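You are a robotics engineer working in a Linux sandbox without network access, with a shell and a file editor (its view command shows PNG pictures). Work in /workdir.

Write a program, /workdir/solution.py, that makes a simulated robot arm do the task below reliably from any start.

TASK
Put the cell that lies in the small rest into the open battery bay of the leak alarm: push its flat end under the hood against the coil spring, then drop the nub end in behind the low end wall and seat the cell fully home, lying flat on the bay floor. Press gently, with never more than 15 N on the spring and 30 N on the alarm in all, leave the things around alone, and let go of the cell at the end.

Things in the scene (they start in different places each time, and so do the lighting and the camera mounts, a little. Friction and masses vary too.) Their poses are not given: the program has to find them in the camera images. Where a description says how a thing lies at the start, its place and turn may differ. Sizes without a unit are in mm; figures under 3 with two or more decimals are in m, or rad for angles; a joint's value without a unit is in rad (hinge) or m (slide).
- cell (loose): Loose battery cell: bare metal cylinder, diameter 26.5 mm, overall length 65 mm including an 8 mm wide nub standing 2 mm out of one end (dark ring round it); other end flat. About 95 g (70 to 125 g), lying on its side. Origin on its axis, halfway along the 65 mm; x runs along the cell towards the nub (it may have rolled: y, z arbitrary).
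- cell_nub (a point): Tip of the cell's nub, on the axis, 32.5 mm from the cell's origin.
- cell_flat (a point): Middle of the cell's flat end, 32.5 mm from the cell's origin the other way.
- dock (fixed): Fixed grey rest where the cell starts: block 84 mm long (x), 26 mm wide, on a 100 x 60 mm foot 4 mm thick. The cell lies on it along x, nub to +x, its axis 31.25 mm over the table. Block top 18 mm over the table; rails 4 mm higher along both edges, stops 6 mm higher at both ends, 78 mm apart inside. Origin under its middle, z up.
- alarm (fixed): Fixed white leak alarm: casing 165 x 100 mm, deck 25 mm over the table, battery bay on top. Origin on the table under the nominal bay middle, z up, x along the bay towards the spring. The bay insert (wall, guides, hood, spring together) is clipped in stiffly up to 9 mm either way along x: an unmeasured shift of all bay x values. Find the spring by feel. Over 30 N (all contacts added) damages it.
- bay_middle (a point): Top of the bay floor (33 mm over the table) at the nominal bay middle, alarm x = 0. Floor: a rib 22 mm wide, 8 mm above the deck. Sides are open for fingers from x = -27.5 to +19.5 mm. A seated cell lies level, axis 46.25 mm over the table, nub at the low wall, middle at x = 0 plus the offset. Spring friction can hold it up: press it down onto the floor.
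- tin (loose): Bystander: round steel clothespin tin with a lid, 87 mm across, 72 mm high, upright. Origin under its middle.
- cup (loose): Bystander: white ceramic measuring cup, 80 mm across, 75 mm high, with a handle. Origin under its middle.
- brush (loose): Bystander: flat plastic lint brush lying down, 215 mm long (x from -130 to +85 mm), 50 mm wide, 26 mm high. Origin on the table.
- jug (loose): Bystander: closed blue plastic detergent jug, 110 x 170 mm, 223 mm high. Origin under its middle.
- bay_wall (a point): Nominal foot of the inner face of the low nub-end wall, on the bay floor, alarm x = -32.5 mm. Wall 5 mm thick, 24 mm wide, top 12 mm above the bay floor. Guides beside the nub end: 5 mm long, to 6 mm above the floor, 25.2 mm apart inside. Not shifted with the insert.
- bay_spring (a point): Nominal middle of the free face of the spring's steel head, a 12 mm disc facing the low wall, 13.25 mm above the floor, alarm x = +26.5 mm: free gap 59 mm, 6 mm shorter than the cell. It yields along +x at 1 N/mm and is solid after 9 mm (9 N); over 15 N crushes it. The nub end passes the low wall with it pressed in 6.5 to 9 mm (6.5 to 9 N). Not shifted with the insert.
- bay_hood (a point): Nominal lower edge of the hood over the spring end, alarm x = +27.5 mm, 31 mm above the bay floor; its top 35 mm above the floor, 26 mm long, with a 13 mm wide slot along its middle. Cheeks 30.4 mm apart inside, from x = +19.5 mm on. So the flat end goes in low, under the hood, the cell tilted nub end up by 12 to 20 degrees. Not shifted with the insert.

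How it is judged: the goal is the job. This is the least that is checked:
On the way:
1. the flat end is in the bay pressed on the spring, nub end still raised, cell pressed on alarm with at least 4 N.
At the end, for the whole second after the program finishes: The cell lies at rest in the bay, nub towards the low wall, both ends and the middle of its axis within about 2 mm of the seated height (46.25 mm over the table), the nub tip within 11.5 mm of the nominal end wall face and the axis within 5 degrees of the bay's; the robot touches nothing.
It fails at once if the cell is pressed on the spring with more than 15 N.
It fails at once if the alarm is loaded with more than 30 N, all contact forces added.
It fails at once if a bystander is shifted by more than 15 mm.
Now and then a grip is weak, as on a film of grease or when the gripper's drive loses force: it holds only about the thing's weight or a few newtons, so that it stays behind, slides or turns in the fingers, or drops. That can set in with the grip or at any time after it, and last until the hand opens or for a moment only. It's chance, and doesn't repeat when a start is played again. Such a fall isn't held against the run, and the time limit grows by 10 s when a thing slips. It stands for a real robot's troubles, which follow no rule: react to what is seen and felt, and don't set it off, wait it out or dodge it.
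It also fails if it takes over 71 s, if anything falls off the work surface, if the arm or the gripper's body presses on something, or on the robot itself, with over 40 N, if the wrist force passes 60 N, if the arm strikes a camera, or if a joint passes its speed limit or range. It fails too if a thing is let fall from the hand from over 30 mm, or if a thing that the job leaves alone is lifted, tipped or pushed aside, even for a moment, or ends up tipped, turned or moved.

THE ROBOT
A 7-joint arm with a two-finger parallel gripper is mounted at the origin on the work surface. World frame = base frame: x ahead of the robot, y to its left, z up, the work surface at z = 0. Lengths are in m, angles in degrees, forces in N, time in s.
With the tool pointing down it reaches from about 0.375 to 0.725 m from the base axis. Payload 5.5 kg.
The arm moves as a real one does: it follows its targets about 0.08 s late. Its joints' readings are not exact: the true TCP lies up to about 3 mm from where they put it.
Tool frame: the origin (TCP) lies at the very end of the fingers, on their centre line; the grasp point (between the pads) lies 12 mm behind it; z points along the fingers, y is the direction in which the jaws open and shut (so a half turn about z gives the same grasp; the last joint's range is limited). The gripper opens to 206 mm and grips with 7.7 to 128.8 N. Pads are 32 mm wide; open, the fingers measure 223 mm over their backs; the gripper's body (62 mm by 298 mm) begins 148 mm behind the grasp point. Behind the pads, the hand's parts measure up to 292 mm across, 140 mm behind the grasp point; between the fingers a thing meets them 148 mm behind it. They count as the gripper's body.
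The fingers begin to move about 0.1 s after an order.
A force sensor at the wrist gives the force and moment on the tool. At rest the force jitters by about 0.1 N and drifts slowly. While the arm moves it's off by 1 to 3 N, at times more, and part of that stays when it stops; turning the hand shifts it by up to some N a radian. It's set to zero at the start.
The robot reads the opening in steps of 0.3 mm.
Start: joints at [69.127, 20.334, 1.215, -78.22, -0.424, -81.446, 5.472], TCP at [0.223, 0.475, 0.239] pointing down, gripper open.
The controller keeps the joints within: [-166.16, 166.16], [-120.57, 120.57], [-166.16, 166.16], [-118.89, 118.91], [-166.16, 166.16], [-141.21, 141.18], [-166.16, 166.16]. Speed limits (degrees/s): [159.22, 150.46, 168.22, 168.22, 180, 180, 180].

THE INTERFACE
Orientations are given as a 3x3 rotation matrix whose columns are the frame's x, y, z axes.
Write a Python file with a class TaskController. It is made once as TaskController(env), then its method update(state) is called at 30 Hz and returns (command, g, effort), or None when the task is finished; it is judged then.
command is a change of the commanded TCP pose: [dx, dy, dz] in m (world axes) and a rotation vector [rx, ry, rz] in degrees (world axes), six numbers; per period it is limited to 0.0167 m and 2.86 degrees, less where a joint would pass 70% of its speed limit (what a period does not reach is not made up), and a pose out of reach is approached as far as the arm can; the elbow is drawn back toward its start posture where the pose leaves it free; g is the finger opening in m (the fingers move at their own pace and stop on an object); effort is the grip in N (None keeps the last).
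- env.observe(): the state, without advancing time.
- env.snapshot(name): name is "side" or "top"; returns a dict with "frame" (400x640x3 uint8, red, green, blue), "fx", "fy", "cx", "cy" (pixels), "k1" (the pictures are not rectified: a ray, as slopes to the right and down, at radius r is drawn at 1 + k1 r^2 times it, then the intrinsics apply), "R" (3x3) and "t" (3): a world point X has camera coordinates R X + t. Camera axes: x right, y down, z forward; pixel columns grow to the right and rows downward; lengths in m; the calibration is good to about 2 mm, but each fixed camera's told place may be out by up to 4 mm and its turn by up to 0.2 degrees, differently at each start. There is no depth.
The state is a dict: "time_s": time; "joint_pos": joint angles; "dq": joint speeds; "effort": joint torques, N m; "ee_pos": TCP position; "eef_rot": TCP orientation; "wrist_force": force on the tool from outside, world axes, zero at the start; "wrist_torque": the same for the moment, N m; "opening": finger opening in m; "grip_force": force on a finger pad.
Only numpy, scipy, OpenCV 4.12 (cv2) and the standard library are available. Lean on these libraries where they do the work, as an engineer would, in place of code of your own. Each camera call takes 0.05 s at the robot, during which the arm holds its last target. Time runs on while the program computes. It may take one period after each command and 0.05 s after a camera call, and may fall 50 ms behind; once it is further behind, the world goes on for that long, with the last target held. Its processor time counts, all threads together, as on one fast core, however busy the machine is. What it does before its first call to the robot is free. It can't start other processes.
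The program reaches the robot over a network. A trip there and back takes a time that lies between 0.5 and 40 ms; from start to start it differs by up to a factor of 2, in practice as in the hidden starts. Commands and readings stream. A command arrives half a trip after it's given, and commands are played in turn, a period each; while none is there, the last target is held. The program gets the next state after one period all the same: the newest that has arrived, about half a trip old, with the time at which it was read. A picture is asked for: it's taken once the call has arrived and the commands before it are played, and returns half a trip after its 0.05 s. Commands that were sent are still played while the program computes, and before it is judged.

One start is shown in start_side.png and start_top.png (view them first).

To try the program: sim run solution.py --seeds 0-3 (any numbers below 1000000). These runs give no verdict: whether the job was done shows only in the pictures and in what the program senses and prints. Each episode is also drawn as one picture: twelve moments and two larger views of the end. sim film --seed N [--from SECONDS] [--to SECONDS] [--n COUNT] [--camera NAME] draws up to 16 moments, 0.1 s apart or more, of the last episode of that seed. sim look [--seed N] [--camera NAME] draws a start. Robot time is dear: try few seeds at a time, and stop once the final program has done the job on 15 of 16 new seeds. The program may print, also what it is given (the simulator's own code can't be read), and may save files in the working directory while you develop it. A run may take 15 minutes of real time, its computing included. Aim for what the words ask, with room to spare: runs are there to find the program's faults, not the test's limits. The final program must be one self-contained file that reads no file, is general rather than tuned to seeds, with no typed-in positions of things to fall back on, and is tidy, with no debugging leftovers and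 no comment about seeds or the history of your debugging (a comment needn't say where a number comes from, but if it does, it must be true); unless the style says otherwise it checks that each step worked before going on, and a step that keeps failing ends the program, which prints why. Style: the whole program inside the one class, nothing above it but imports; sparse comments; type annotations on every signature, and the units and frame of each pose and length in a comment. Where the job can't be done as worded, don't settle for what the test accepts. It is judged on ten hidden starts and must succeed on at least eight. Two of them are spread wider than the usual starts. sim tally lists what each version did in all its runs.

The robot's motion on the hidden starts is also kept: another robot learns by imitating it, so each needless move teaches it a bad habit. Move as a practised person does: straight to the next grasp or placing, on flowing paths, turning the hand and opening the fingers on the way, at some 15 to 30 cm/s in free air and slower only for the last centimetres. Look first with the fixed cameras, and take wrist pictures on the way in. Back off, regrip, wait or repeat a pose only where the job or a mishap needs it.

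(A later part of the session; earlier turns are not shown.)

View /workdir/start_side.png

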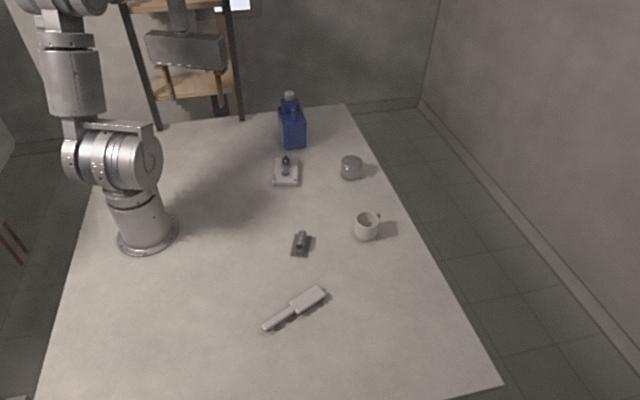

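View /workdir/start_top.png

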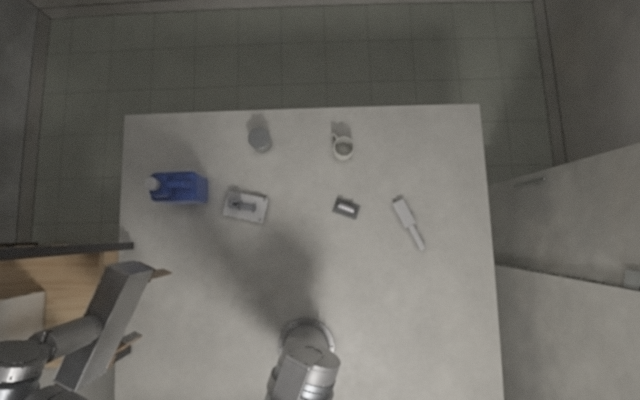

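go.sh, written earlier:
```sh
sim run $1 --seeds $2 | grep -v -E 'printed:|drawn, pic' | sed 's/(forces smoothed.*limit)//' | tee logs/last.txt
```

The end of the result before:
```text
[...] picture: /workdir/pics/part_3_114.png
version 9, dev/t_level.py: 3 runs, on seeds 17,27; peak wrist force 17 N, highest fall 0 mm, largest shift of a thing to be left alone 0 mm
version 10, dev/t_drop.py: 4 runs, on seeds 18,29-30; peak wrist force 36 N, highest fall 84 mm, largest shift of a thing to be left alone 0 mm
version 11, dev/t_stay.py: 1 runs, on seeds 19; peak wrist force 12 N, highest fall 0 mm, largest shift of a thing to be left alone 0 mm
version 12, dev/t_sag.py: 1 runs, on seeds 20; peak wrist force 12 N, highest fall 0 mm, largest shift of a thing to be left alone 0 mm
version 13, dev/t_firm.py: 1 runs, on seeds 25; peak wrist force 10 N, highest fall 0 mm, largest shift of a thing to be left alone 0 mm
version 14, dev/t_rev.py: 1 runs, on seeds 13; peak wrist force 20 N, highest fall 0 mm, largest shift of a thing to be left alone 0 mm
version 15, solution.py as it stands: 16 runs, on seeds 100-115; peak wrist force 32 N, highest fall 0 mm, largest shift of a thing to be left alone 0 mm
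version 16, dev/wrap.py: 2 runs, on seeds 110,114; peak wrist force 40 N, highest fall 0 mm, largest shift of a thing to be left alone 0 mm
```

```bash
cd /workdir && ls -lt pics | head -40; cat dev/t_level.py dev/t_push.py dev/t_sag.py
```

```text
total 113496
-rw-r--r-- 1 agent agent  841044 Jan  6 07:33 part_3_114.png
-rw-r--r-- 1 agent agent 1628025 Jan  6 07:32 film_73_114.png
-rw-r--r-- 1 agent agent 1550075 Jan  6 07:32 film_72_110.png
-rw-r--r-- 1 agent agent 2390560 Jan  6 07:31 final1.png
-rw-r--r-- 1 agent agent 2352822 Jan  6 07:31 final0.png
-rw-r--r-- 1 agent agent 1581664 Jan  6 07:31 film_71_115.png
-rw-r--r-- 1 agent agent 1632072 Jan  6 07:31 film_71_114.png
-rw-r--r-- 1 agent agent 1578779 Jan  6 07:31 film_71_113.png
-rw-r--r-- 1 agent agent 1648159 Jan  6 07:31 film_71_112.png
-rw-r--r-- 1 agent agent 1580104 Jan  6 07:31 film_71_111.png
-rw-r--r-- 1 agent agent 1494533 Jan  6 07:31 film_71_110.png
-rw-r--r-- 1 agent agent 1573556 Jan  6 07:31 film_71_109.png
-rw-r--r-- 1 agent agent 1574844 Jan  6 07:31 film_71_108.png
-rw-r--r-- 1 agent agent 1618703 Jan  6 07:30 film_63_107.png
-rw-r--r-- 1 agent agent 1609828 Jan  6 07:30 film_63_106.png
-rw-r--r-- 1 agent agent 1625207 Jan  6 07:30 film_63_105.png
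-rw-r--r-- 1 agent agent 1543159 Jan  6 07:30 film_63_104.png
-rw-r--r-- 1 agent agent 1682162 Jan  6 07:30 film_63_103.png
-rw-r--r-- 1 agent agent 1533450 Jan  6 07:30 film_63_102.png
-rw-r--r-- 1 agent agent 1559492 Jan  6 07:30 film_63_101.png
-rw-r--r-- 1 agent agent 1653586 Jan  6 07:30 film_63_100.png
-rw-r--r-- 1 agent agent  651817 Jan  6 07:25 ends.png
-rw-r--r-- 1 agent agent  564876 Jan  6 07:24 plot.png
-rw-r--r-- 1 agent agent 1599114 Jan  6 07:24 film_55_30.png
-rw-r--r-- 1 agent agent 1585647 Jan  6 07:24 film_55_29.png
-rw-r--r-- 1 agent agent 1577277 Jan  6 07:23 film_53_28.png
-rw-r--r-- 1 agent agent 1603522 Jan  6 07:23 film_52_27.png
-rw-r--r-- 1 agent agent 1570504 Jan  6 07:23 film_51_15.png
-rw-r--r-- 1 agent agent 1650137 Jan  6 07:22 film_50_13.png
-rw-r--r-- 1 agent agent 1505804 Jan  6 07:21 film_49_25.png
-rw-r--r-- 1 agent agent 1588504 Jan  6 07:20 film_48_22.png
-rw-r--r-- 1 agent agent 1625322 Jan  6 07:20 film_47_17.png
-rw-r--r-- 1 agent agent 1533897 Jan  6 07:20 film_46_25.png
-rw-r--r-- 1 agent agent 1597146 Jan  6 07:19 film_45_26.png
-rw-r--r-- 1 agent agent 1516678 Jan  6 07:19 film_45_25.png
-rw-r--r-- 1 agent agent 1592685 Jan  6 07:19 film_45_24.png
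-rw-r--r-- 1 agent agent 1570242 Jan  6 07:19 film_45_23.png
-rw-r--r-- 1 agent agent 1606920 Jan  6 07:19 film_45_22.png
-rw-r--r-- 1 agent agent 1637740 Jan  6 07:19 film_45_21.png
import sys; sys.path.insert(0,'/workdir/dev')
import numpy as np, wrap
class TaskController(wrap.TaskController):
    on=False; used=False; n=0
    def alter(s,r):
        if not s.used and (s.tag=='level' and s.place[3]<7): s.on=s.used=True; print('WEAK',s.state['time_s'])
        if r[1]>.03: s.on=False
        s.n+=s.on
        return (r[0],0.0264,r[2]) if s.on else r
import sys; sys.path.insert(0,'/workdir/dev')
import numpy as np, wrap
class TaskController(wrap.TaskController):
    on=False; used=False; n=0
    def alter(s,r):
        if not s.used and (s.tag=='push' and s.felt(s.bay_rot)[0]<-2): s.on=s.used=True; print('WEAK',s.state['time_s'])
        if r[1]>.03: s.on=False
        s.n+=s.on
        return (r[0],0.0264,r[2]) if s.on else r
import sys; sys.path.insert(0,'/workdir/dev')
import numpy as np, wrap
class TaskController(wrap.TaskController):
    on=False; used=False; n=0
    def alter(s,r):
        if not s.used and (s.tag=='carry' and s.pos[2]>.09): s.on=s.used=True; print('WEAK',s.state['time_s'])
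        if r[1]>.03: s.on=False
        s.n+=s.on
        return (r[0],0.02655 if s.n<4 else r[1],r[2]) if s.on else r
```

View /workdir/pics/film_71_110.png

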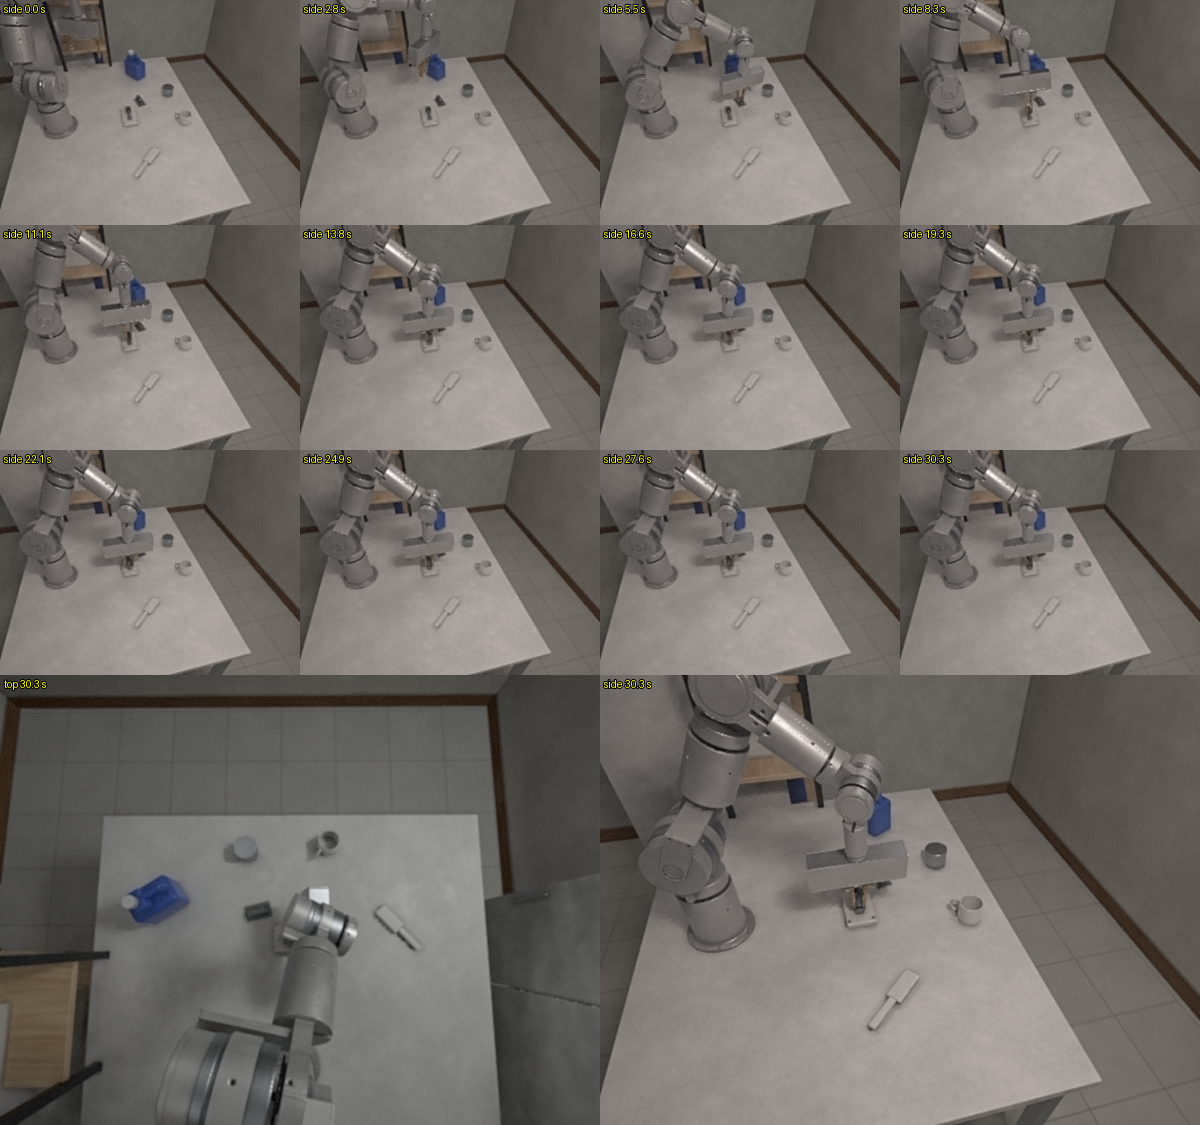

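```bash
cd /workdir && cat > /tmp/e.py <<'E'
s=open('solution.py').read()
def rep(a,b):
    global s
    assert s.count(a)==1,a
    s=s.replace(a,b)
rep("""            rest = np.array([np.clip(self.spring, 23, 30) + 5.5, *self.place[1:]])
""","""            # Caught between spring and wall, the cell has stayed put, wherever the hand has slid to.
            rest = np.array([31, self.place[1], np.clip(self.place[2], 1.5, 3), self.place[3]])
""")
rep("""            self.pos = self.pos + np.clip(4e-5 * self.beyond(self.felt(np.eye(3), 1), 0.8), -3e-4, 3e-4)
            firm += self.state["opening"] < 0.0272
""","""            force = self.felt(np.eye(3), 1)
            self.pos = self.pos + np.clip(4e-5 * self.beyond(force, 0.8), [-3e-4, -3e-4, 0], 3e-4)
            firm += self.state["opening"] < 0.0272 and bool(firm or np.linalg.norm(force) < 4 or step > 60)
""")
rep("""        self.opening = 0.062 if in_the_open else 0.048
""","""        self.opening = 0.058 if in_the_open else 0.048
""")
rep("""        self.opening -= 0.006
""","")
rep("""            outcome = "done"
        raise self.Failure""","""            outcome = "done"
        yield from self.let_go()
        raise self.Failure""")
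open('solution.py','w').write(s)
E
python3 /tmp/e.py
sed "s/(s.tag=='level' and s.place\[3\]<7)/(s.tag=='seat')/" dev/t_level.py > dev/t_seat.py
sed "s/s.place\[3\]<7/s.place[3]<10.4/" dev/t_level.py > dev/t_lev10.py
bash dev/go.sh dev/wrap.py 114; bash dev/go.sh dev/t_seat.py 110; bash dev/go.sh dev/t_lev10.py 110
```

```text
seed 114: ran (17.68 s, 0.78 s of it while the program computed)
  peaks : {'wrist_N': 16.43, 'joint_speed': 0.21}
    sight [5.18 7.85] moved [-0.01  0.21  0.61]
    sight [1.7  5.24] moved [ 0.22 -1.17  1.1 ]
    11.70 push done [32.16 -0.05  2.37 14.93] F [-6.36  0.22  0.82] spring 25.8
    Seated: spring at 7.8 N, floor felt -2.0 mm from the expected height.
    15.20 seat done [33.49 -0.04 -2.04 -0.05] F [-7.56 -0.37  5.92] spring 25.8
    log r446_435 lean 13 q4 -101.0 maxF (np.float64(14.5), 'let_go') q7 64.0 dips [] 0
1 run
seed 110: ran (21.35 s, 0.67 s of it while the program computed)
  peaks : {'wrist_N': 15.0, 'joint_speed': 0.21}
    sight [ 2.95 -2.86] moved [ 0.15 -0.03  0.76]
    sight [ 1.1  -3.62] moved [0.62 0.37 0.03]
    10.93 push done [32.27  3.11  1.89 14.81] F [-6.47 -0.7   2.36] spring 25.9
    WEAK 12.7333
    15.37 seat slipped [32.45  1.96 -4.53  0.05] F [-0.2   0.04  4.7 ] spring 25.9
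    In the bay: slipped.
    17.17 regrip True [31.    2.5   1.5  -0.01] F [-0.07 -1.9   4.88] spring 25.9
    17.87 push done [31.84  1.33  3.55  0.11] F [-6.18  0.59 -1.35] spring 25.5
    Seated: spring at 7.0 N, floor felt +1.4 mm from the expected height.
    18.87 seat done [32.68  0.81  1.42  0.11] F [-7.61 -0.18  3.49] spring 25.5
    log r565_461 lean 13 q4 -105.0 maxF (np.float64(16.9), 'let_go') q7 100.0 dips [12.9] 62
1 run
seed 110: ran (28.02 s, 0.68 s of it while the program computed)
  peaks : {'wrist_N': 14.1, 'joint_speed': 0.21}
    sight [ 3.13 -2.03] moved [ 0.16 -0.03  0.79]
    sight [ 1.48 -3.16] moved [0.6  0.38 0.03]
    10.91 push done [31.84 -0.1   2.53 14.93] F [-6.39 -0.21  1.75] spring 25.4
    WEAK 11.475
    11.71 level slipped [32.56 -0.3   3.18  9.11] F [-4.57  0.18  1.38] spring 25.4
    In the bay: slipped.
    13.31 regrip True [31.    0.42  2.32  8.32] F [0.13 0.21 0.16] spring 25.4
    16.31 push slipped [39.84  0.51  4.94  4.01] F [-4.71  0.04  0.37] spring 35.1
    In the bay: slipped.
    18.48 regrip True [31.    0.44  3.01  3.88] F [-4.63  0.51  0.91] spring 35.1
    20.88 push slipped [37.54  0.92  2.78  1.97] F [-2.27 -1.46  1.12] spring 35.3
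    In the bay: slipped.
    22.84 regrip True [31.    1.41  2.98  2.04] F [ 0.39 -0.93  1.73] spring 35.3
    24.01 push done [33.46  2.04  3.84  2.08] F [-6.31 -0.58 -1.2 ] spring 27.1
    Seated: spring at 6.9 N, floor felt +2.3 mm from the expected height.
    25.54 seat done [34.08  1.31  2.27  0.03] F [-7.62 -0.71  7.32] spring 27.1
    log r565_461 lean 13 q4 -105.0 maxF (np.float64(14.4), 'let_go') q7 100.0 dips [11.64] 2
1 run
```

```bash
cd /workdir && cat > /tmp/e.py <<'E'
s=open('solution.py').read()
a="""        tilted = self.place[3] > 10.5
"""
assert s.count(a)==1
s=s.replace(a,"""        tilted = self.place[2] + 63 * np.sin(np.radians(self.place[3])) > 11  # the spring can push it onto the wall
""")
open('solution.py','w').write(s)
E
python3 /tmp/e.py
sed "s/s.place\[3\]<7/s.place[3]<8.3/" dev/t_level.py > dev/t_lev8.py
bash dev/go.sh dev/t_lev10.py 110;  bash dev/go.sh dev/t_lev8.py 103; cat dev/ends.py
```

```text
seed 110: ran (22.78 s, 0.7 s of it while the program computed)
  peaks : {'wrist_N': 12.48, 'joint_speed': 0.21}
    sight [ 3.2  -1.89] moved [ 0.16 -0.04  0.77]
    sight [ 1.84 -3.06] moved [0.62 0.38 0.04]
    10.93 push done [31.94 -0.31  2.53 14.93] F [-6.59 -0.47  1.8 ] spring 25.4
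    WEAK 11.5
    11.73 level slipped [32.6  -0.42  3.17  9.1 ] F [-4.39  0.42  1.2 ] spring 25.4
    In the bay: slipped.
    16.10 regrip True [22.36  2.88  2.29 18.51] F [ 0.05 -0.   -0.03] spring 25.4
    17.43 push done [36.04  1.84  2.66 14.31] F [-6.62 -0.26  1.38] spring 29.5
    Seated: spring at 6.5 N, floor felt -0.1 mm from the expected height.
    20.30 seat done [36.3   1.65 -0.13 -0.03] F [-6.95  1.95  7.55] spring 29.5
    log r565_461 lean 13 q4 -106.0 maxF (np.float64(14.6), 'let_go') q7 100.0 dips [11.67] 37
1 run
seed 103: ran (19.27 s, 0.77 s of it while the program computed)
  peaks : {'wrist_N': 13.9, 'joint_speed': 0.2}
    sight [-6.91  9.98] moved [0.09 0.08 0.56]
    sight [-6.15  8.45] moved [ 0.22 -0.73  0.45]
    11.62 push done [32.61 -2.51  2.43 14.45] F [-6.29  0.15  0.71] spring 26.2
    WEAK 12.35
    12.58 level slipped [33.54 -2.42  2.25  6.95] F [-4.84 -0.38  0.94] spring 26.2
    In the bay: slipped.
    14.22 regrip True [31.   -2.47  2.32  6.16] F [ 2.69  0.63 -2.74] spring 26.2
    15.28 push done [33.65 -2.41  1.92  4.79] F [-6.26  0.41 -0.73] spring 27.3
    Seated: spring at 6.5 N, floor felt +1.8 mm from the expected height.
    16.78 seat done [33.87 -3.01  1.85 -0.04] F [-4.53  1.3  13.18] spring 27.3
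    log r445_587 lean 13 q4 -102.0 maxF (np.float64(14.5), 'seat') q7 66.0 dips [12.52] 2
1 run
import sys
from vis import *
r=[]
for n in sys.argv[1:]:
    d=pickle.load(open(f'logs/{n}.pkl','rb')); c=d['end'][1]
    u=np.round(project(c,d['bay']+[0,0,.01]))+.5
    im=cv2.resize(cv2.getRectSubPix(c['frame'],(50,50),tuple(u)),(400,400),interpolation=cv2.INTER_CUBIC); cv2.putText(im,n,(5,15),0,.5,(255,255,0)); r.append(im)
while len(r)%4: r.append(r[0]*0)
cv2.imwrite('pics/ends.png',np.vstack([np.hstack(r[i:i+4]) for i in range(0,len(r),4)])[...,::-1])
```

```bash
cd /workdir && export OMP_NUM_THREADS=1 OPENBLAS_NUM_THREADS=1; python3 dev/ends.py r565_461 r445_587 r446_435; python3 dev/show.py level r445_587; ls -t pics | head -4
```

View /workdir/pics/plot.png

View /workdir/pics/ends.png

```text
plot.png
ends.png
film_78_103.png
film_77_110.png
```

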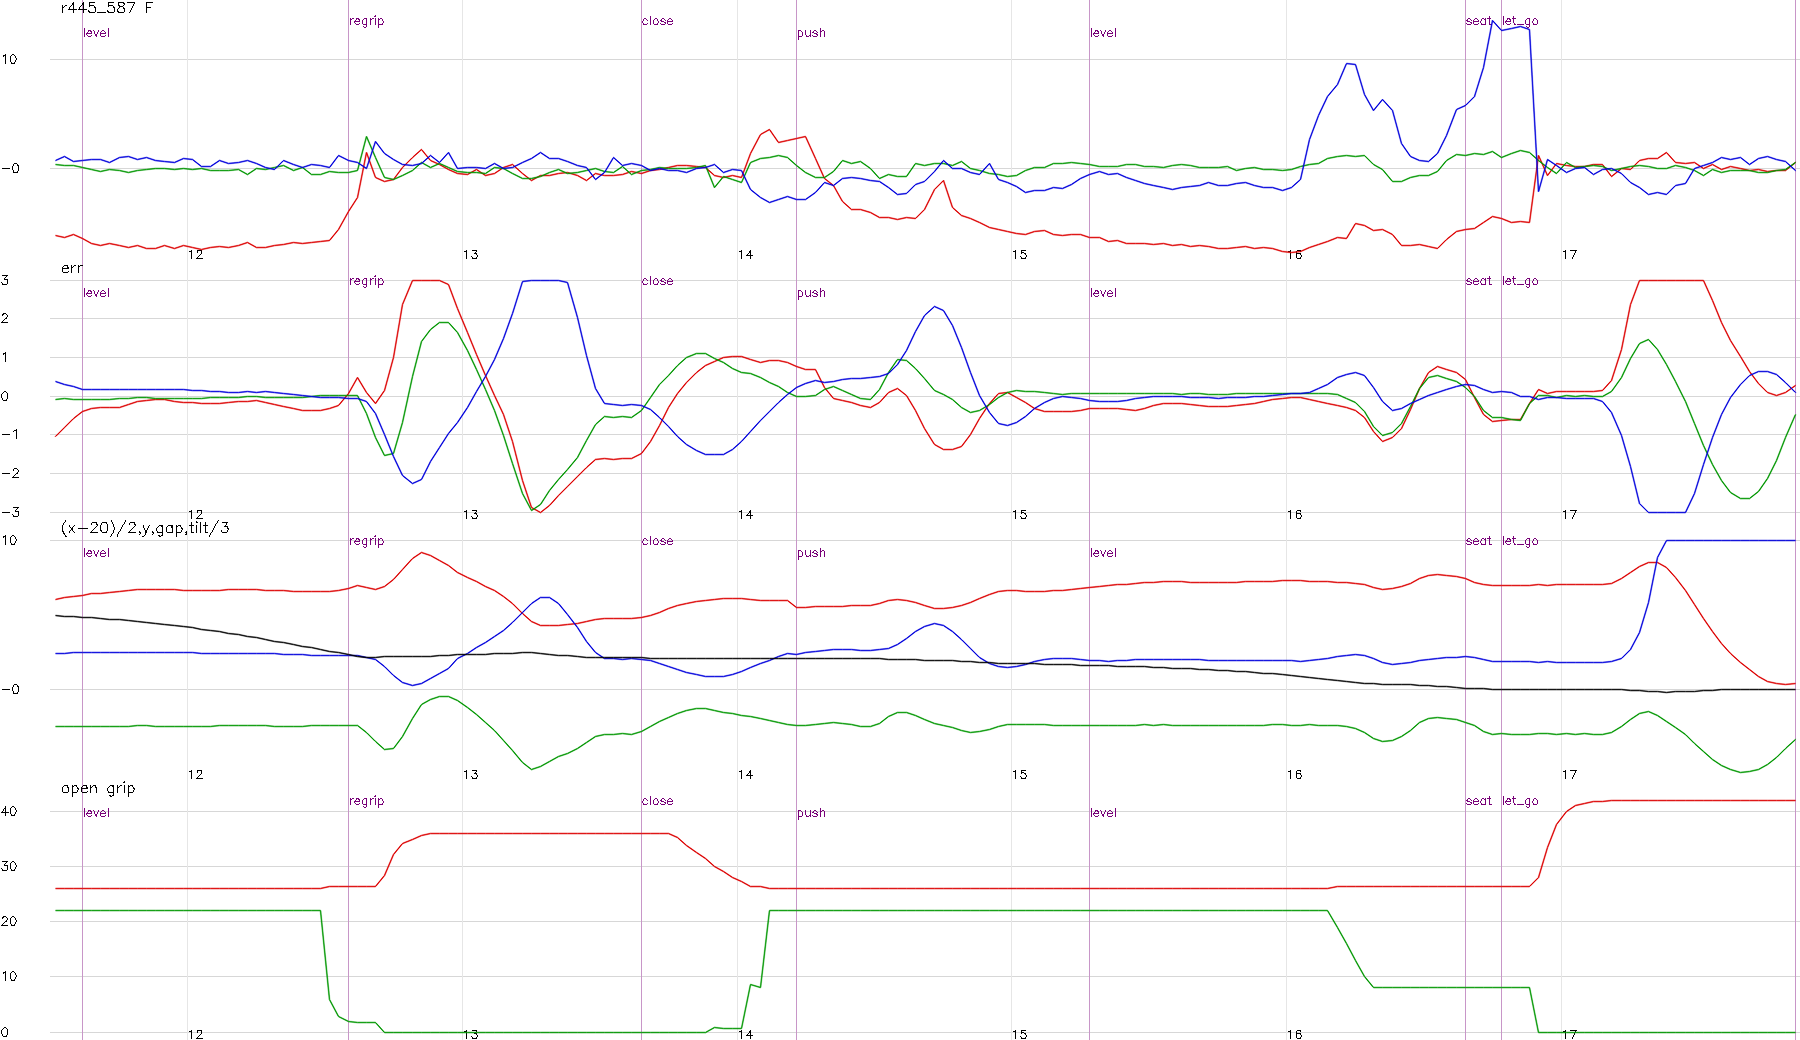

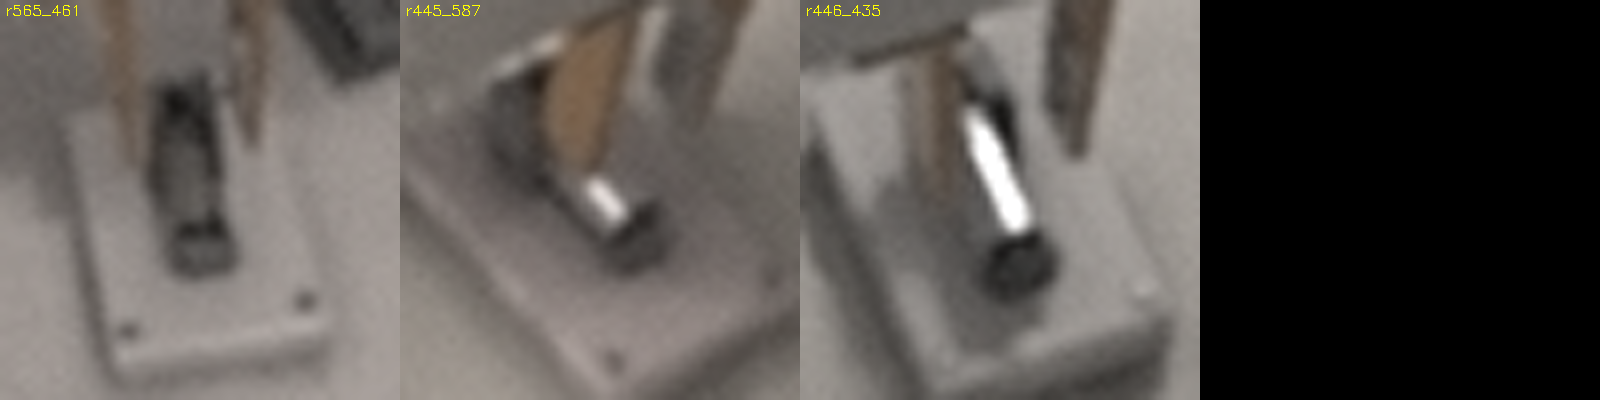

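```bash
cd /workdir && awk 'length>120' solution.py; sim run solution.py --seeds 200-207 | grep -v -E 'printed:' | sed 's/(forces smoothed.*limit)//' | tee logs/final_a.txt
```

```text
seed 200: ran (16.65 s, 0.74 s of it while the program computed)
  peaks : {'wrist_N': 12.06, 'joint_speed': 0.3}
    Seated: spring at 6.6 N, floor felt -0.4 mm from the expected height.
seed 201: ran (22.1 s, 0.76 s of it while the program computed)
  peaks : {'wrist_N': 13.62, 'joint_speed': 0.3}
    In the bay: slipped.
    Seated: spring at 6.9 N, floor felt +1.5 mm from the expected height.
seed 202: ran (16.31 s, 0.72 s of it while the program computed)
  peaks : {'wrist_N': 12.32, 'joint_speed': 0.36}
    Seated: spring at 7.1 N, floor felt -0.5 mm from the expected height.
seed 203: ran (17.09 s, 0.77 s of it while the program computed)
  peaks : {'wrist_N': 15.12, 'joint_speed': 0.37}
    Seated: spring at 7.3 N, floor felt -0.2 mm from the expected height.
seed 204: ran (20.72 s, 0.62 s of it while the program computed)
  peaks : {'wrist_N': 15.1, 'joint_speed': 0.34}
    In the bay: slipped.
    In the bay: slipped.
    Seated: spring at 6.8 N, floor felt +1.5 mm from the expected height.
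seed 205: ran (16.43 s, 0.68 s of it while the program computed)
  peaks : {'wrist_N': 11.25, 'joint_speed': 0.3}
    Seated: spring at 7.6 N, floor felt -0.3 mm from the expected height.
seed 206: ran (21.92 s, 0.73 s of it while the program computed)
  peaks : {'wrist_N': 15.76, 'joint_speed': 0.44}
    In the bay: slipped.
    Seated: spring at 6.4 N, floor felt +2.9 mm from the expected height.
seed 207: ran (16.39 s, 0.68 s of it while the program computed)
  peaks : {'wrist_N': 9.05, 'joint_speed': 0.3}
    Seated: spring at 8.3 N, floor felt -0.5 mm from the expected height.
seed 200 drawn, picture: /workdir/pics/film_86_200.png
seed 201 drawn, picture: /workdir/pics/film_86_201.png
seed 202 drawn, picture: /workdir/pics/film_86_202.png
seed 203 drawn, picture: /workdir/pics/film_86_203.png
seed 204 drawn, picture: /workdir/pics/film_86_204.png
seed 205 drawn, picture: /workdir/pics/film_86_205.png
seed 206 drawn, picture: /workdir/pics/film_86_206.png
seed 207 drawn, picture: /workdir/pics/film_86_207.png
8 run
```

```bash
cd /workdir && bash dev/go.sh dev/wrap.py 201,204,206
```

```text
seed 201: ran (16.17 s, 0.68 s of it while the program computed)
  peaks : {'wrist_N': 9.93, 'joint_speed': 0.3}
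    sight [3.9  3.53] moved [-0.03 -0.32  0.67]
    sight [4.64 2.13] moved [ 0.07 -0.14  0.05]
    10.92 push done [31.14 -0.01  3.11 15.19] F [-6.31 -0.19  3.03] spring 24.7
    Seated: spring at 4.9 N, floor felt +1.0 mm from the expected height.
    13.68 seat done [31.5   0.12  1.02 -0.03] F [-5.21 -1.37  7.59] spring 24.7
    log r527_604 lean 13 q4 -89.0 maxF (np.float64(10.7), 'let_go') q7 105.0 dips [6.39] 4
seed 204: ran (16.89 s, 0.62 s of it while the program computed)
  peaks : {'wrist_N': 15.21, 'joint_speed': 0.34}
    sight [ 1.25 -0.87] moved [ 0.06 -0.12  0.99]
    sight [ 2.23 -2.63] moved [ 0.07  0.51 -0.16]
    11.30 push done [30.84 -0.03  2.34 15.19] F [-6.4   0.29  0.47] spring 24.4
    Seated: spring at 7.6 N, floor felt -0.1 mm from the expected height.
    14.40 seat done [32.51 -0.6  -0.1  -0.11] F [-7.48 -0.09  7.11] spring 24.4
    log r512_639 lean 13 q4 -87.0 maxF (np.float64(17.3), 'let_go') q7 125.0 dips [] 0
seed 206: ran (16.81 s, 0.57 s of it while the program computed)
  peaks : {'wrist_N': 14.74, 'joint_speed': 0.44}
    sight [ 0.88 -1.2 ] moved [-0.18  0.42  0.61]
    sight [ 1.47 -4.42] moved [ 0.56 -0.19 -0.21]
    11.08 push done [29.26 -0.02  2.81 15.69] F [-6.24 -0.    3.59] spring 22.9
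    Seated: spring at 6.1 N, floor felt +1.0 mm from the expected height.
    14.32 seat done [30.4  -0.39  1.02 -0.05] F [-7.41  0.    7.4 ] spring 22.9
    log r510_663 lean 13 q4 -83.0 maxF (np.float64(16.0), 'let_go') q7 118.0 dips [6.15] 3
3 run
```

```bash
cd /workdir && cat > dev/pk2.py <<'E'
import pickle,sys,numpy as np
np.set_printoptions(precision=1,suppress=True,linewidth=200)
d=pickle.load(open(f'logs/{sys.argv[1]}.pkl','rb'));L=d['log']
for l in L:
  if float(sys.argv[2])<l['time_s']<float(sys.argv[3]): print(round(l['time_s'],2),l['tag'],l['wrist_force'],l['wrist_torque']*10,l['ee_pos']*1e3,round(l['opening']*1e3,1),round(l['grip_force'],1),l['e'])
E
python3 dev/pk2.py r527_604 5.1 6.8; echo;  python3 dev/pk2.py r510_663 5.0 6.6; python3 dev/show.py lower r527_604 r510_663
```

View /workdir/pics/plot.png

```text
5.12 pick [ 1.5 -2.5  0.7] [-4.5  0.6 -0.3] [ 525.1 -108.1   49.3] 47.9 0.0 22.0
5.16 pick [ 1.1 -2.7  0.5] [-4.6  0.8 -0.1] [ 524.4 -108.5   45.1] 47.9 0.0 22.0
5.19 pick [ 0.7 -2.7 -0.2] [-4.7  1.  -0.1] [ 523.6 -108.8   40.9] 47.9 0.0 22.0
5.22 pick [ 0.6 -1.9 -0.5] [-4.8  1.  -0.2] [ 522.9 -108.9   36.9] 47.9 0.0 22.0
5.26 pick [ 0.2 -2.  -0.8] [-4.7  0.9 -0.1] [ 522.2 -109.    33.2] 47.9 0.0 22.0
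5.29 pick [ 0.1 -2.  -0.9] [-4.7  1.  -0.1] [ 521.8 -108.9   29.9] 47.9 0.0 22.0
5.33 pick [ 0.5 -1.4 -0.9] [-4.8  1.  -0.1] [ 521.5 -108.8   27.1] 47.9 0.0 22.0
5.36 pick [ 0.5 -1.9 -1.1] [-4.6  0.9 -0.1] [ 521.4 -108.7   25. ] 47.9 0.0 22.0
5.39 pick [ 0.6 -2.2 -1.3] [-4.7  0.7 -0.2] [ 521.6 -108.7   23.5] 47.9 0.0 22.0
5.42 pick [ 0.8 -1.9 -0.8] [-4.6  0.6 -0.1] [ 521.8 -108.7   22.6] 47.9 0.0 22.0
5.46 pick [ 1.2 -2.  -0.4] [-4.5  0.4 -0.2] [ 522.2 -108.7   22.1] 47.9 0.0 22.0
5.49 close [ 0.9 -1.9  0.1] [-4.5  0.2 -0.2] [ 522.4 -108.8   21.6] 47.9 0.0 8.0
5.53 close [ 1.1 -2.1 -0. ] [-4.5  0.4 -0.3] [ 522.4 -108.8   21.2] 47.9 0.0 8.0
5.56 close [ 0.8 -2.2 -0.3] [-4.5  0.6 -0.2] [ 522.4 -108.9   20.9] 47.9 0.0 8.0
5.59 close [ 0.6 -1.9 -0.4] [-4.6  0.7 -0.2] [ 522.3 -108.9   20.8] 47.9 0.0 8.0
5.62 close [ 0.8 -2.  -0.3] [-4.5  0.6 -0.2] [ 522.2 -108.9   20.9] 47.2 0.0 8.0
5.66 close [ 0.9 -2.1 -0.1] [-4.6  0.7 -0.1] [ 522.3 -108.9   21.2] 45.8 0.0 8.0
5.69 close [ 1.  -2.  -0.1] [-4.6  0.7 -0.2] [ 522.4 -108.9   21.6] 44.1 0.0 8.0
5.72 close [ 0.9 -1.8  0. ] [-4.3  0.7 -0.2] [ 522.6 -109.    22.2] 42.1 0.0 8.0
5.76 close [ 0.6 -2.1  0.2] [-4.3  0.9 -0.3] [ 522.8 -109.    22.7] 40.4 0.0 8.0
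5.79 close [ 0.5 -2.2  0.1] [-4.3  0.7 -0.3] [ 523.  -109.    23.1] 38.3 0.0 8.0
5.83 close [ 0.8 -2.2  0. ] [-4.3  0.5 -0.3] [ 523.2 -109.1   23.4] 36.3 0.0 8.0
5.86 close [ 0.8 -2.4 -0.1] [-4.3  0.5 -0.2] [ 523.3 -109.1   23.5] 34.2 0.0 8.0
5.89 close [ 0.8 -2.   0.2] [-4.3  0.5 -0.1] [ 523.4 -109.1   23.5] 32.8 0.0 8.0
5.92 close [ 0.7 -2.4 -0.1] [-4.4  0.6 -0.3] [ 523.4 -109.1   23.4] 31.5 0.0 8.0
5.96 close [ 0.9 -2.1 -0.2] [-4.3  0.6 -0.2] [ 523.3 -109.1   23.2] 30.4 0.0 8.0
5.99 close [ 0.6 -2.3 -0.2] [-4.4  0.6 -0.2] [ 523.2 -109.1   23.1] 29.4 0.0 8.0
6.03 close [ 0.5 -2.  -0.2] [-4.3  0.7 -0.2] [ 523.  -109.1   22.9] 28.0 0.0 8.0
6.06 close [ 0.8 -2.2 -0.3] [-4.6  0.1 -0.4] [ 522.9 -109.    22.8] 27.4 0.2 8.0
6.09 close [ 1.7 -2.1  0.7] [-3.8 -2.2 -0.6] [ 522.8 -109.    22.8] 26.3 8.3 8.0
6.12 close [ 1.2 -1.8 -0.7] [-4.6 -0.3 -0.5] [ 522.9 -109.    22.8] 26.3 8.0 22.0
6.16 close [ 1.4 -2.2 -1.2] [-5.2 -0.7 -0.4] [ 523.  -109.1   22.9] 26.0 21.9 22.0
6.19 close [ 1.  -2.3 -1. ] [-5.2  0.4 -0.2] [ 523.  -109.1   22.9] 26.0 21.9 22.0
6.22 close [ 1.  -2.4 -1.3] [-5.3  0.1 -0.3] [ 523.  -109.1   23. ] 26.0 21.9 22.0
6.26 carry [ 1.7 -2.2 -1.2] [-5.4 -1.4 -0.7] [ 523.  -109.1   23. ] 26.0 22.0 22.0
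6.29 carry [ 1.  -2.2 -0.7] [-4.9  0.4 -0.2] [ 523.  -109.1   23. ] 26.3 18.2 22.0
6.33 carry [ 1.2 -2.4 -0.7] [-5.  -0.1 -0.3] [ 523.  -109.1   23. ] 26.3 17.3 22.0
6.36 carry [ 1.5 -2.4 -1.1] [-5.4 -1.4 -0.6] [ 522.9 -109.1   23. ] 26.3 17.2 22.0
6.39 carry [ 1.8 -2.3 -1.7] [-5.2 -1.9 -0.5] [ 522.9 -109.1   23.2] 26.3 17.1 22.0
6.42 carry [ 0.3 -2.  -2.1] [-4.8  1.7 -0. ] [ 523.1 -109.2   23.6] 26.3 17.1 22.0
6.46 carry [ 1.5 -2.  -2.4] [-5.5  0.6 -0.2] [ 523.6 -109.6   24.4] 26.3 17.1 22.0
6.49 carry [ 3.  -2.8 -2.8] [-6.5 -1.8 -0.9] [ 523.6 -109.8   25.9] 26.3 17.1 22.0
6.53 carry [ 1.6 -2.7 -3.6] [-6.4  0.1 -0.3] [ 522.3 -109.4   28.1] 26.0 22.0 22.0
6.56 carry [ 0.4 -1.2 -3.9] [-4.4  1.3 -0. ] [ 520.5 -108.8   31.5] 26.0 22.0 22.0
6.59 carry [-0.7 -1.8 -4. ] [-5.5  2.4  0.1] [ 519.  -108.7   36. ] 26.0 22.0 22.0
6.62 carry [-0.7 -2.3 -3.4] [-6.2  2.6  0.2] [ 518.3 -109.3   41.7] 26.0 22.0 22.0
6.66 carry [ 0.2 -3.3 -3.2] [-6.7  2.2  0. ] [ 518.6 -109.8   48.4] 26.0 22.0 22.0
6.69 carry [-0.  -4.  -2.3] [-7.3  1.8  0.1] [ 519.7 -109.8   55.9] 26.0 22.0 22.0
6.72 carry [-0.4 -4.4 -1.9] [-7.2  1.4 -0.2] [ 521.2 -109.1   64. ] 26.0 22.0 22.0
6.76 carry [-0.2 -3.9 -2. ] [-6.7  1.5 -0. ] [ 523.2 -107.5   72.4] 26.0 22.0 22.0
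6.79 carry [ 0.3 -4.8 -1.4] [-6.4  1.4 -0.1] [ 525.4 -105.1   80.7] 26.0 22.0 22.0

5.02 pick [ 1.1  0.3 -0.8] [-4.6 -2.8  0.6] [ 510.6 -252.4   30.2] 47.9 0.0 22.0
5.05 pick [ 1.3  0.2 -1.2] [-4.5 -2.9  0.6] [ 510.3 -252.2   27.4] 47.9 0.0 22.0
5.08 pick [ 0.8  0.2 -1.5] [-4.5 -2.8  0.5] [ 510.2 -252.1   25.2] 47.9 0.0 22.0
5.12 pick [ 0.9  0.6 -1. ] [-4.5 -2.9  0.5] [ 510.3 -252.1   23.7] 47.9 0.0 22.0
5.15 pick [ 1.3  0.7 -1. ] [-4.5 -2.9  0.4] [ 510.5 -252.2   22.8] 47.9 0.0 22.0
5.18 pick [ 1.7  0.6 -0.1] [-4.4 -3.1  0.5] [ 510.8 -252.3   22.2] 47.9 0.0 22.0
5.22 close [1.7 0.5 0.5] [-4.4 -3.2  0.5] [ 511.  -252.4   21.8] 47.9 0.0 8.0
5.25 close [1.5 0.3 0.3] [-4.4 -3.1  0.5] [ 511.  -252.5   21.4] 47.9 0.0 8.0
5.28 close [ 1.8  0.2 -0.1] [-4.6 -3.2  0.5] [ 511.  -252.6   21.1] 47.9 0.0 8.0
5.32 close [ 1.5  0.2 -0.2] [-4.6 -3.   0.5] [ 510.9 -252.6   20.8] 47.9 0.0 8.0
5.35 close [ 1.2  0.2 -0.2] [-4.6 -2.9  0.5] [ 510.8 -252.5   20.8] 47.2 0.0 8.0
5.38 close [ 1.3  0.4 -0.5] [-4.5 -2.9  0.6] [ 510.8 -252.5   20.9] 45.8 0.0 8.0
5.42 close [ 1.2  0.6 -0.1] [-4.3 -3.   0.6] [ 510.8 -252.5   21.3] 44.1 0.0 8.0
5.45 close [1.2 0.7 0.6] [-4.5 -2.9  0.6] [ 510.9 -252.5   21.8] 42.1 0.0 8.0
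5.48 close [1.5 0.5 0.4] [-4.3 -2.9  0.6] [ 511.1 -252.6   22.4] 40.4 0.0 8.0
5.52 close [1.3 0.3 0.6] [-4.2 -2.8  0.5] [ 511.3 -252.7   22.9] 38.3 0.0 8.0
5.55 close [1.4 0.3 0.5] [-4.2 -2.8  0.5] [ 511.5 -252.8   23.3] 36.3 0.0 8.0
5.58 close [1.5 0.5 0.4] [-4.2 -2.8  0.5] [ 511.7 -252.9   23.6] 34.2 0.0 8.0
5.62 close [1.3 0.4 0.6] [-4.3 -2.8  0.3] [ 511.8 -253.    23.6] 32.8 0.0 8.0
5.65 close [1.4 0.6 0.4] [-4.3 -2.9  0.6] [ 511.9 -253.    23.6] 31.5 0.0 8.0
5.68 close [ 1.3  0.4 -0. ] [-4.3 -3.   0.5] [ 511.8 -252.9   23.5] 30.4 0.0 8.0
5.72 close [1.4 0.5 0.2] [-4.2 -2.8  0.5] [ 511.7 -252.8   23.3] 29.4 0.0 8.0
5.75 close [1.5 0.6 0.4] [-3.8 -3.5  0.3] [ 511.6 -252.8   23.1] 28.0 0.1 8.0
5.78 close [7.  2.2 3.1] [  2.9 -19.4  -3. ] [ 511.8 -252.6   23. ] 27.4 3.1 8.0
5.82 close [6.4 2.2 3.8] [  2.3 -14.8  -1.9] [ 512.3 -252.4   22.9] 26.3 8.7 8.0
5.85 close [ 3.4  1.  -0.9] [-3.9 -9.4 -0.8] [ 512.3 -252.4   23. ] 26.3 8.0 8.0
5.88 close [ 4.7  3.2 -2.9] [  1.2 -13.5  -1.7] [ 512.3 -252.5   23. ] 26.3 8.0 22.0
5.92 close [ 5.   3.2 -3.7] [ -0.1 -15.2  -2. ] [ 512.3 -252.4   23.1] 26.0 22.0 22.0
5.95 close [ 4.9  2.1 -4. ] [ -2.3 -13.8  -1.6] [ 512.3 -252.4   23.1] 26.0 22.0 22.0
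5.98 close [ 5.5  2.4 -4. ] [ -1.2 -15.5  -2. ] [ 512.3 -252.4   23.1] 26.0 22.0 22.0
6.02 carry [ 5.4  2.3 -3.9] [ -2.  -15.9  -1.9] [ 512.3 -252.4   23.1] 26.0 22.0 22.0
6.05 carry [ 5.3  2.1 -3.6] [ -1.9 -15.4  -1.8] [ 512.3 -252.4   23.1] 26.0 22.0 22.0
6.08 carry [ 4.6  2.7 -1.3] [  0.8 -13.2  -1.6] [ 512.3 -252.4   23.1] 26.0 22.0 22.0
6.12 carry [ 3.7  1.9 -1.2] [-0.6 -9.8 -0.9] [ 512.3 -252.4   23.1] 26.3 13.9 22.0
6.15 carry [ 3.   1.8 -1.4] [-1.7 -8.5 -0.7] [ 512.4 -252.6   23.3] 26.3 12.5 22.0
6.18 carry [ 1.3  0.9 -1.8] [-3.8 -4.   0.2] [ 512.7 -252.9   23.8] 26.3 12.2 22.0
6.22 carry [ 2.5 -0.2 -1.9] [-6.1 -5.3  0.1] [ 512.8 -253.3   24.7] 26.3 12.1 22.0
6.25 carry [ 2.4 -0.3 -2.5] [-7.1 -5.5  0.2] [ 512.  -253.    26.4] 26.0 22.1 22.0
6.28 carry [ 1.6  0.2 -3.2] [-6.  -3.6  0.6] [ 510.4 -252.1   29.1] 26.0 22.0 22.0
6.32 carry [ 0.6  0.6 -3.8] [-5.7 -2.4  0.7] [ 508.8 -251.    33. ] 26.0 22.0 22.0
6.35 carry [ 0.   0.6 -3.9] [-5.7 -1.9  1. ] [ 507.9 -249.9   38. ] 26.0 22.0 22.0
6.38 carry [ 0.8  2.1 -3.3] [-4.3 -2.7  0.6] [ 508.1 -249.    44.3] 26.0 22.0 22.0
6.42 carry [ 0.5  0.3 -2.3] [-6.4 -2.5  0.8] [ 509.1 -248.6   51.6] 26.0 22.0 22.0
6.45 carry [ 0.6 -0.2 -2.4] [-7.4 -2.3  1. ] [ 510.7 -248.    59.5] 26.0 22.0 22.0
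6.48 carry [ 1.  -1.3 -1.2] [-7.7 -2.2  1.1] [ 512.9 -246.6   67.9] 26.0 22.0 22.0
6.52 carry [ 0.7 -2.7  0. ] [-8.5 -1.4  1.2] [ 515.7 -244.    76.2] 26.0 22.0 22.0
6.55 carry [-0.2 -2.8  0.3] [-8.1 -1.2  1.1] [ 519.1 -240.    83.9] 26.0 22.0 22.0
6.58 carry [-0.3 -2.5  0.9] [-7.2 -0.9  1.1] [ 523.5 -234.7   91.2] 26.0 22.0 22.0
```

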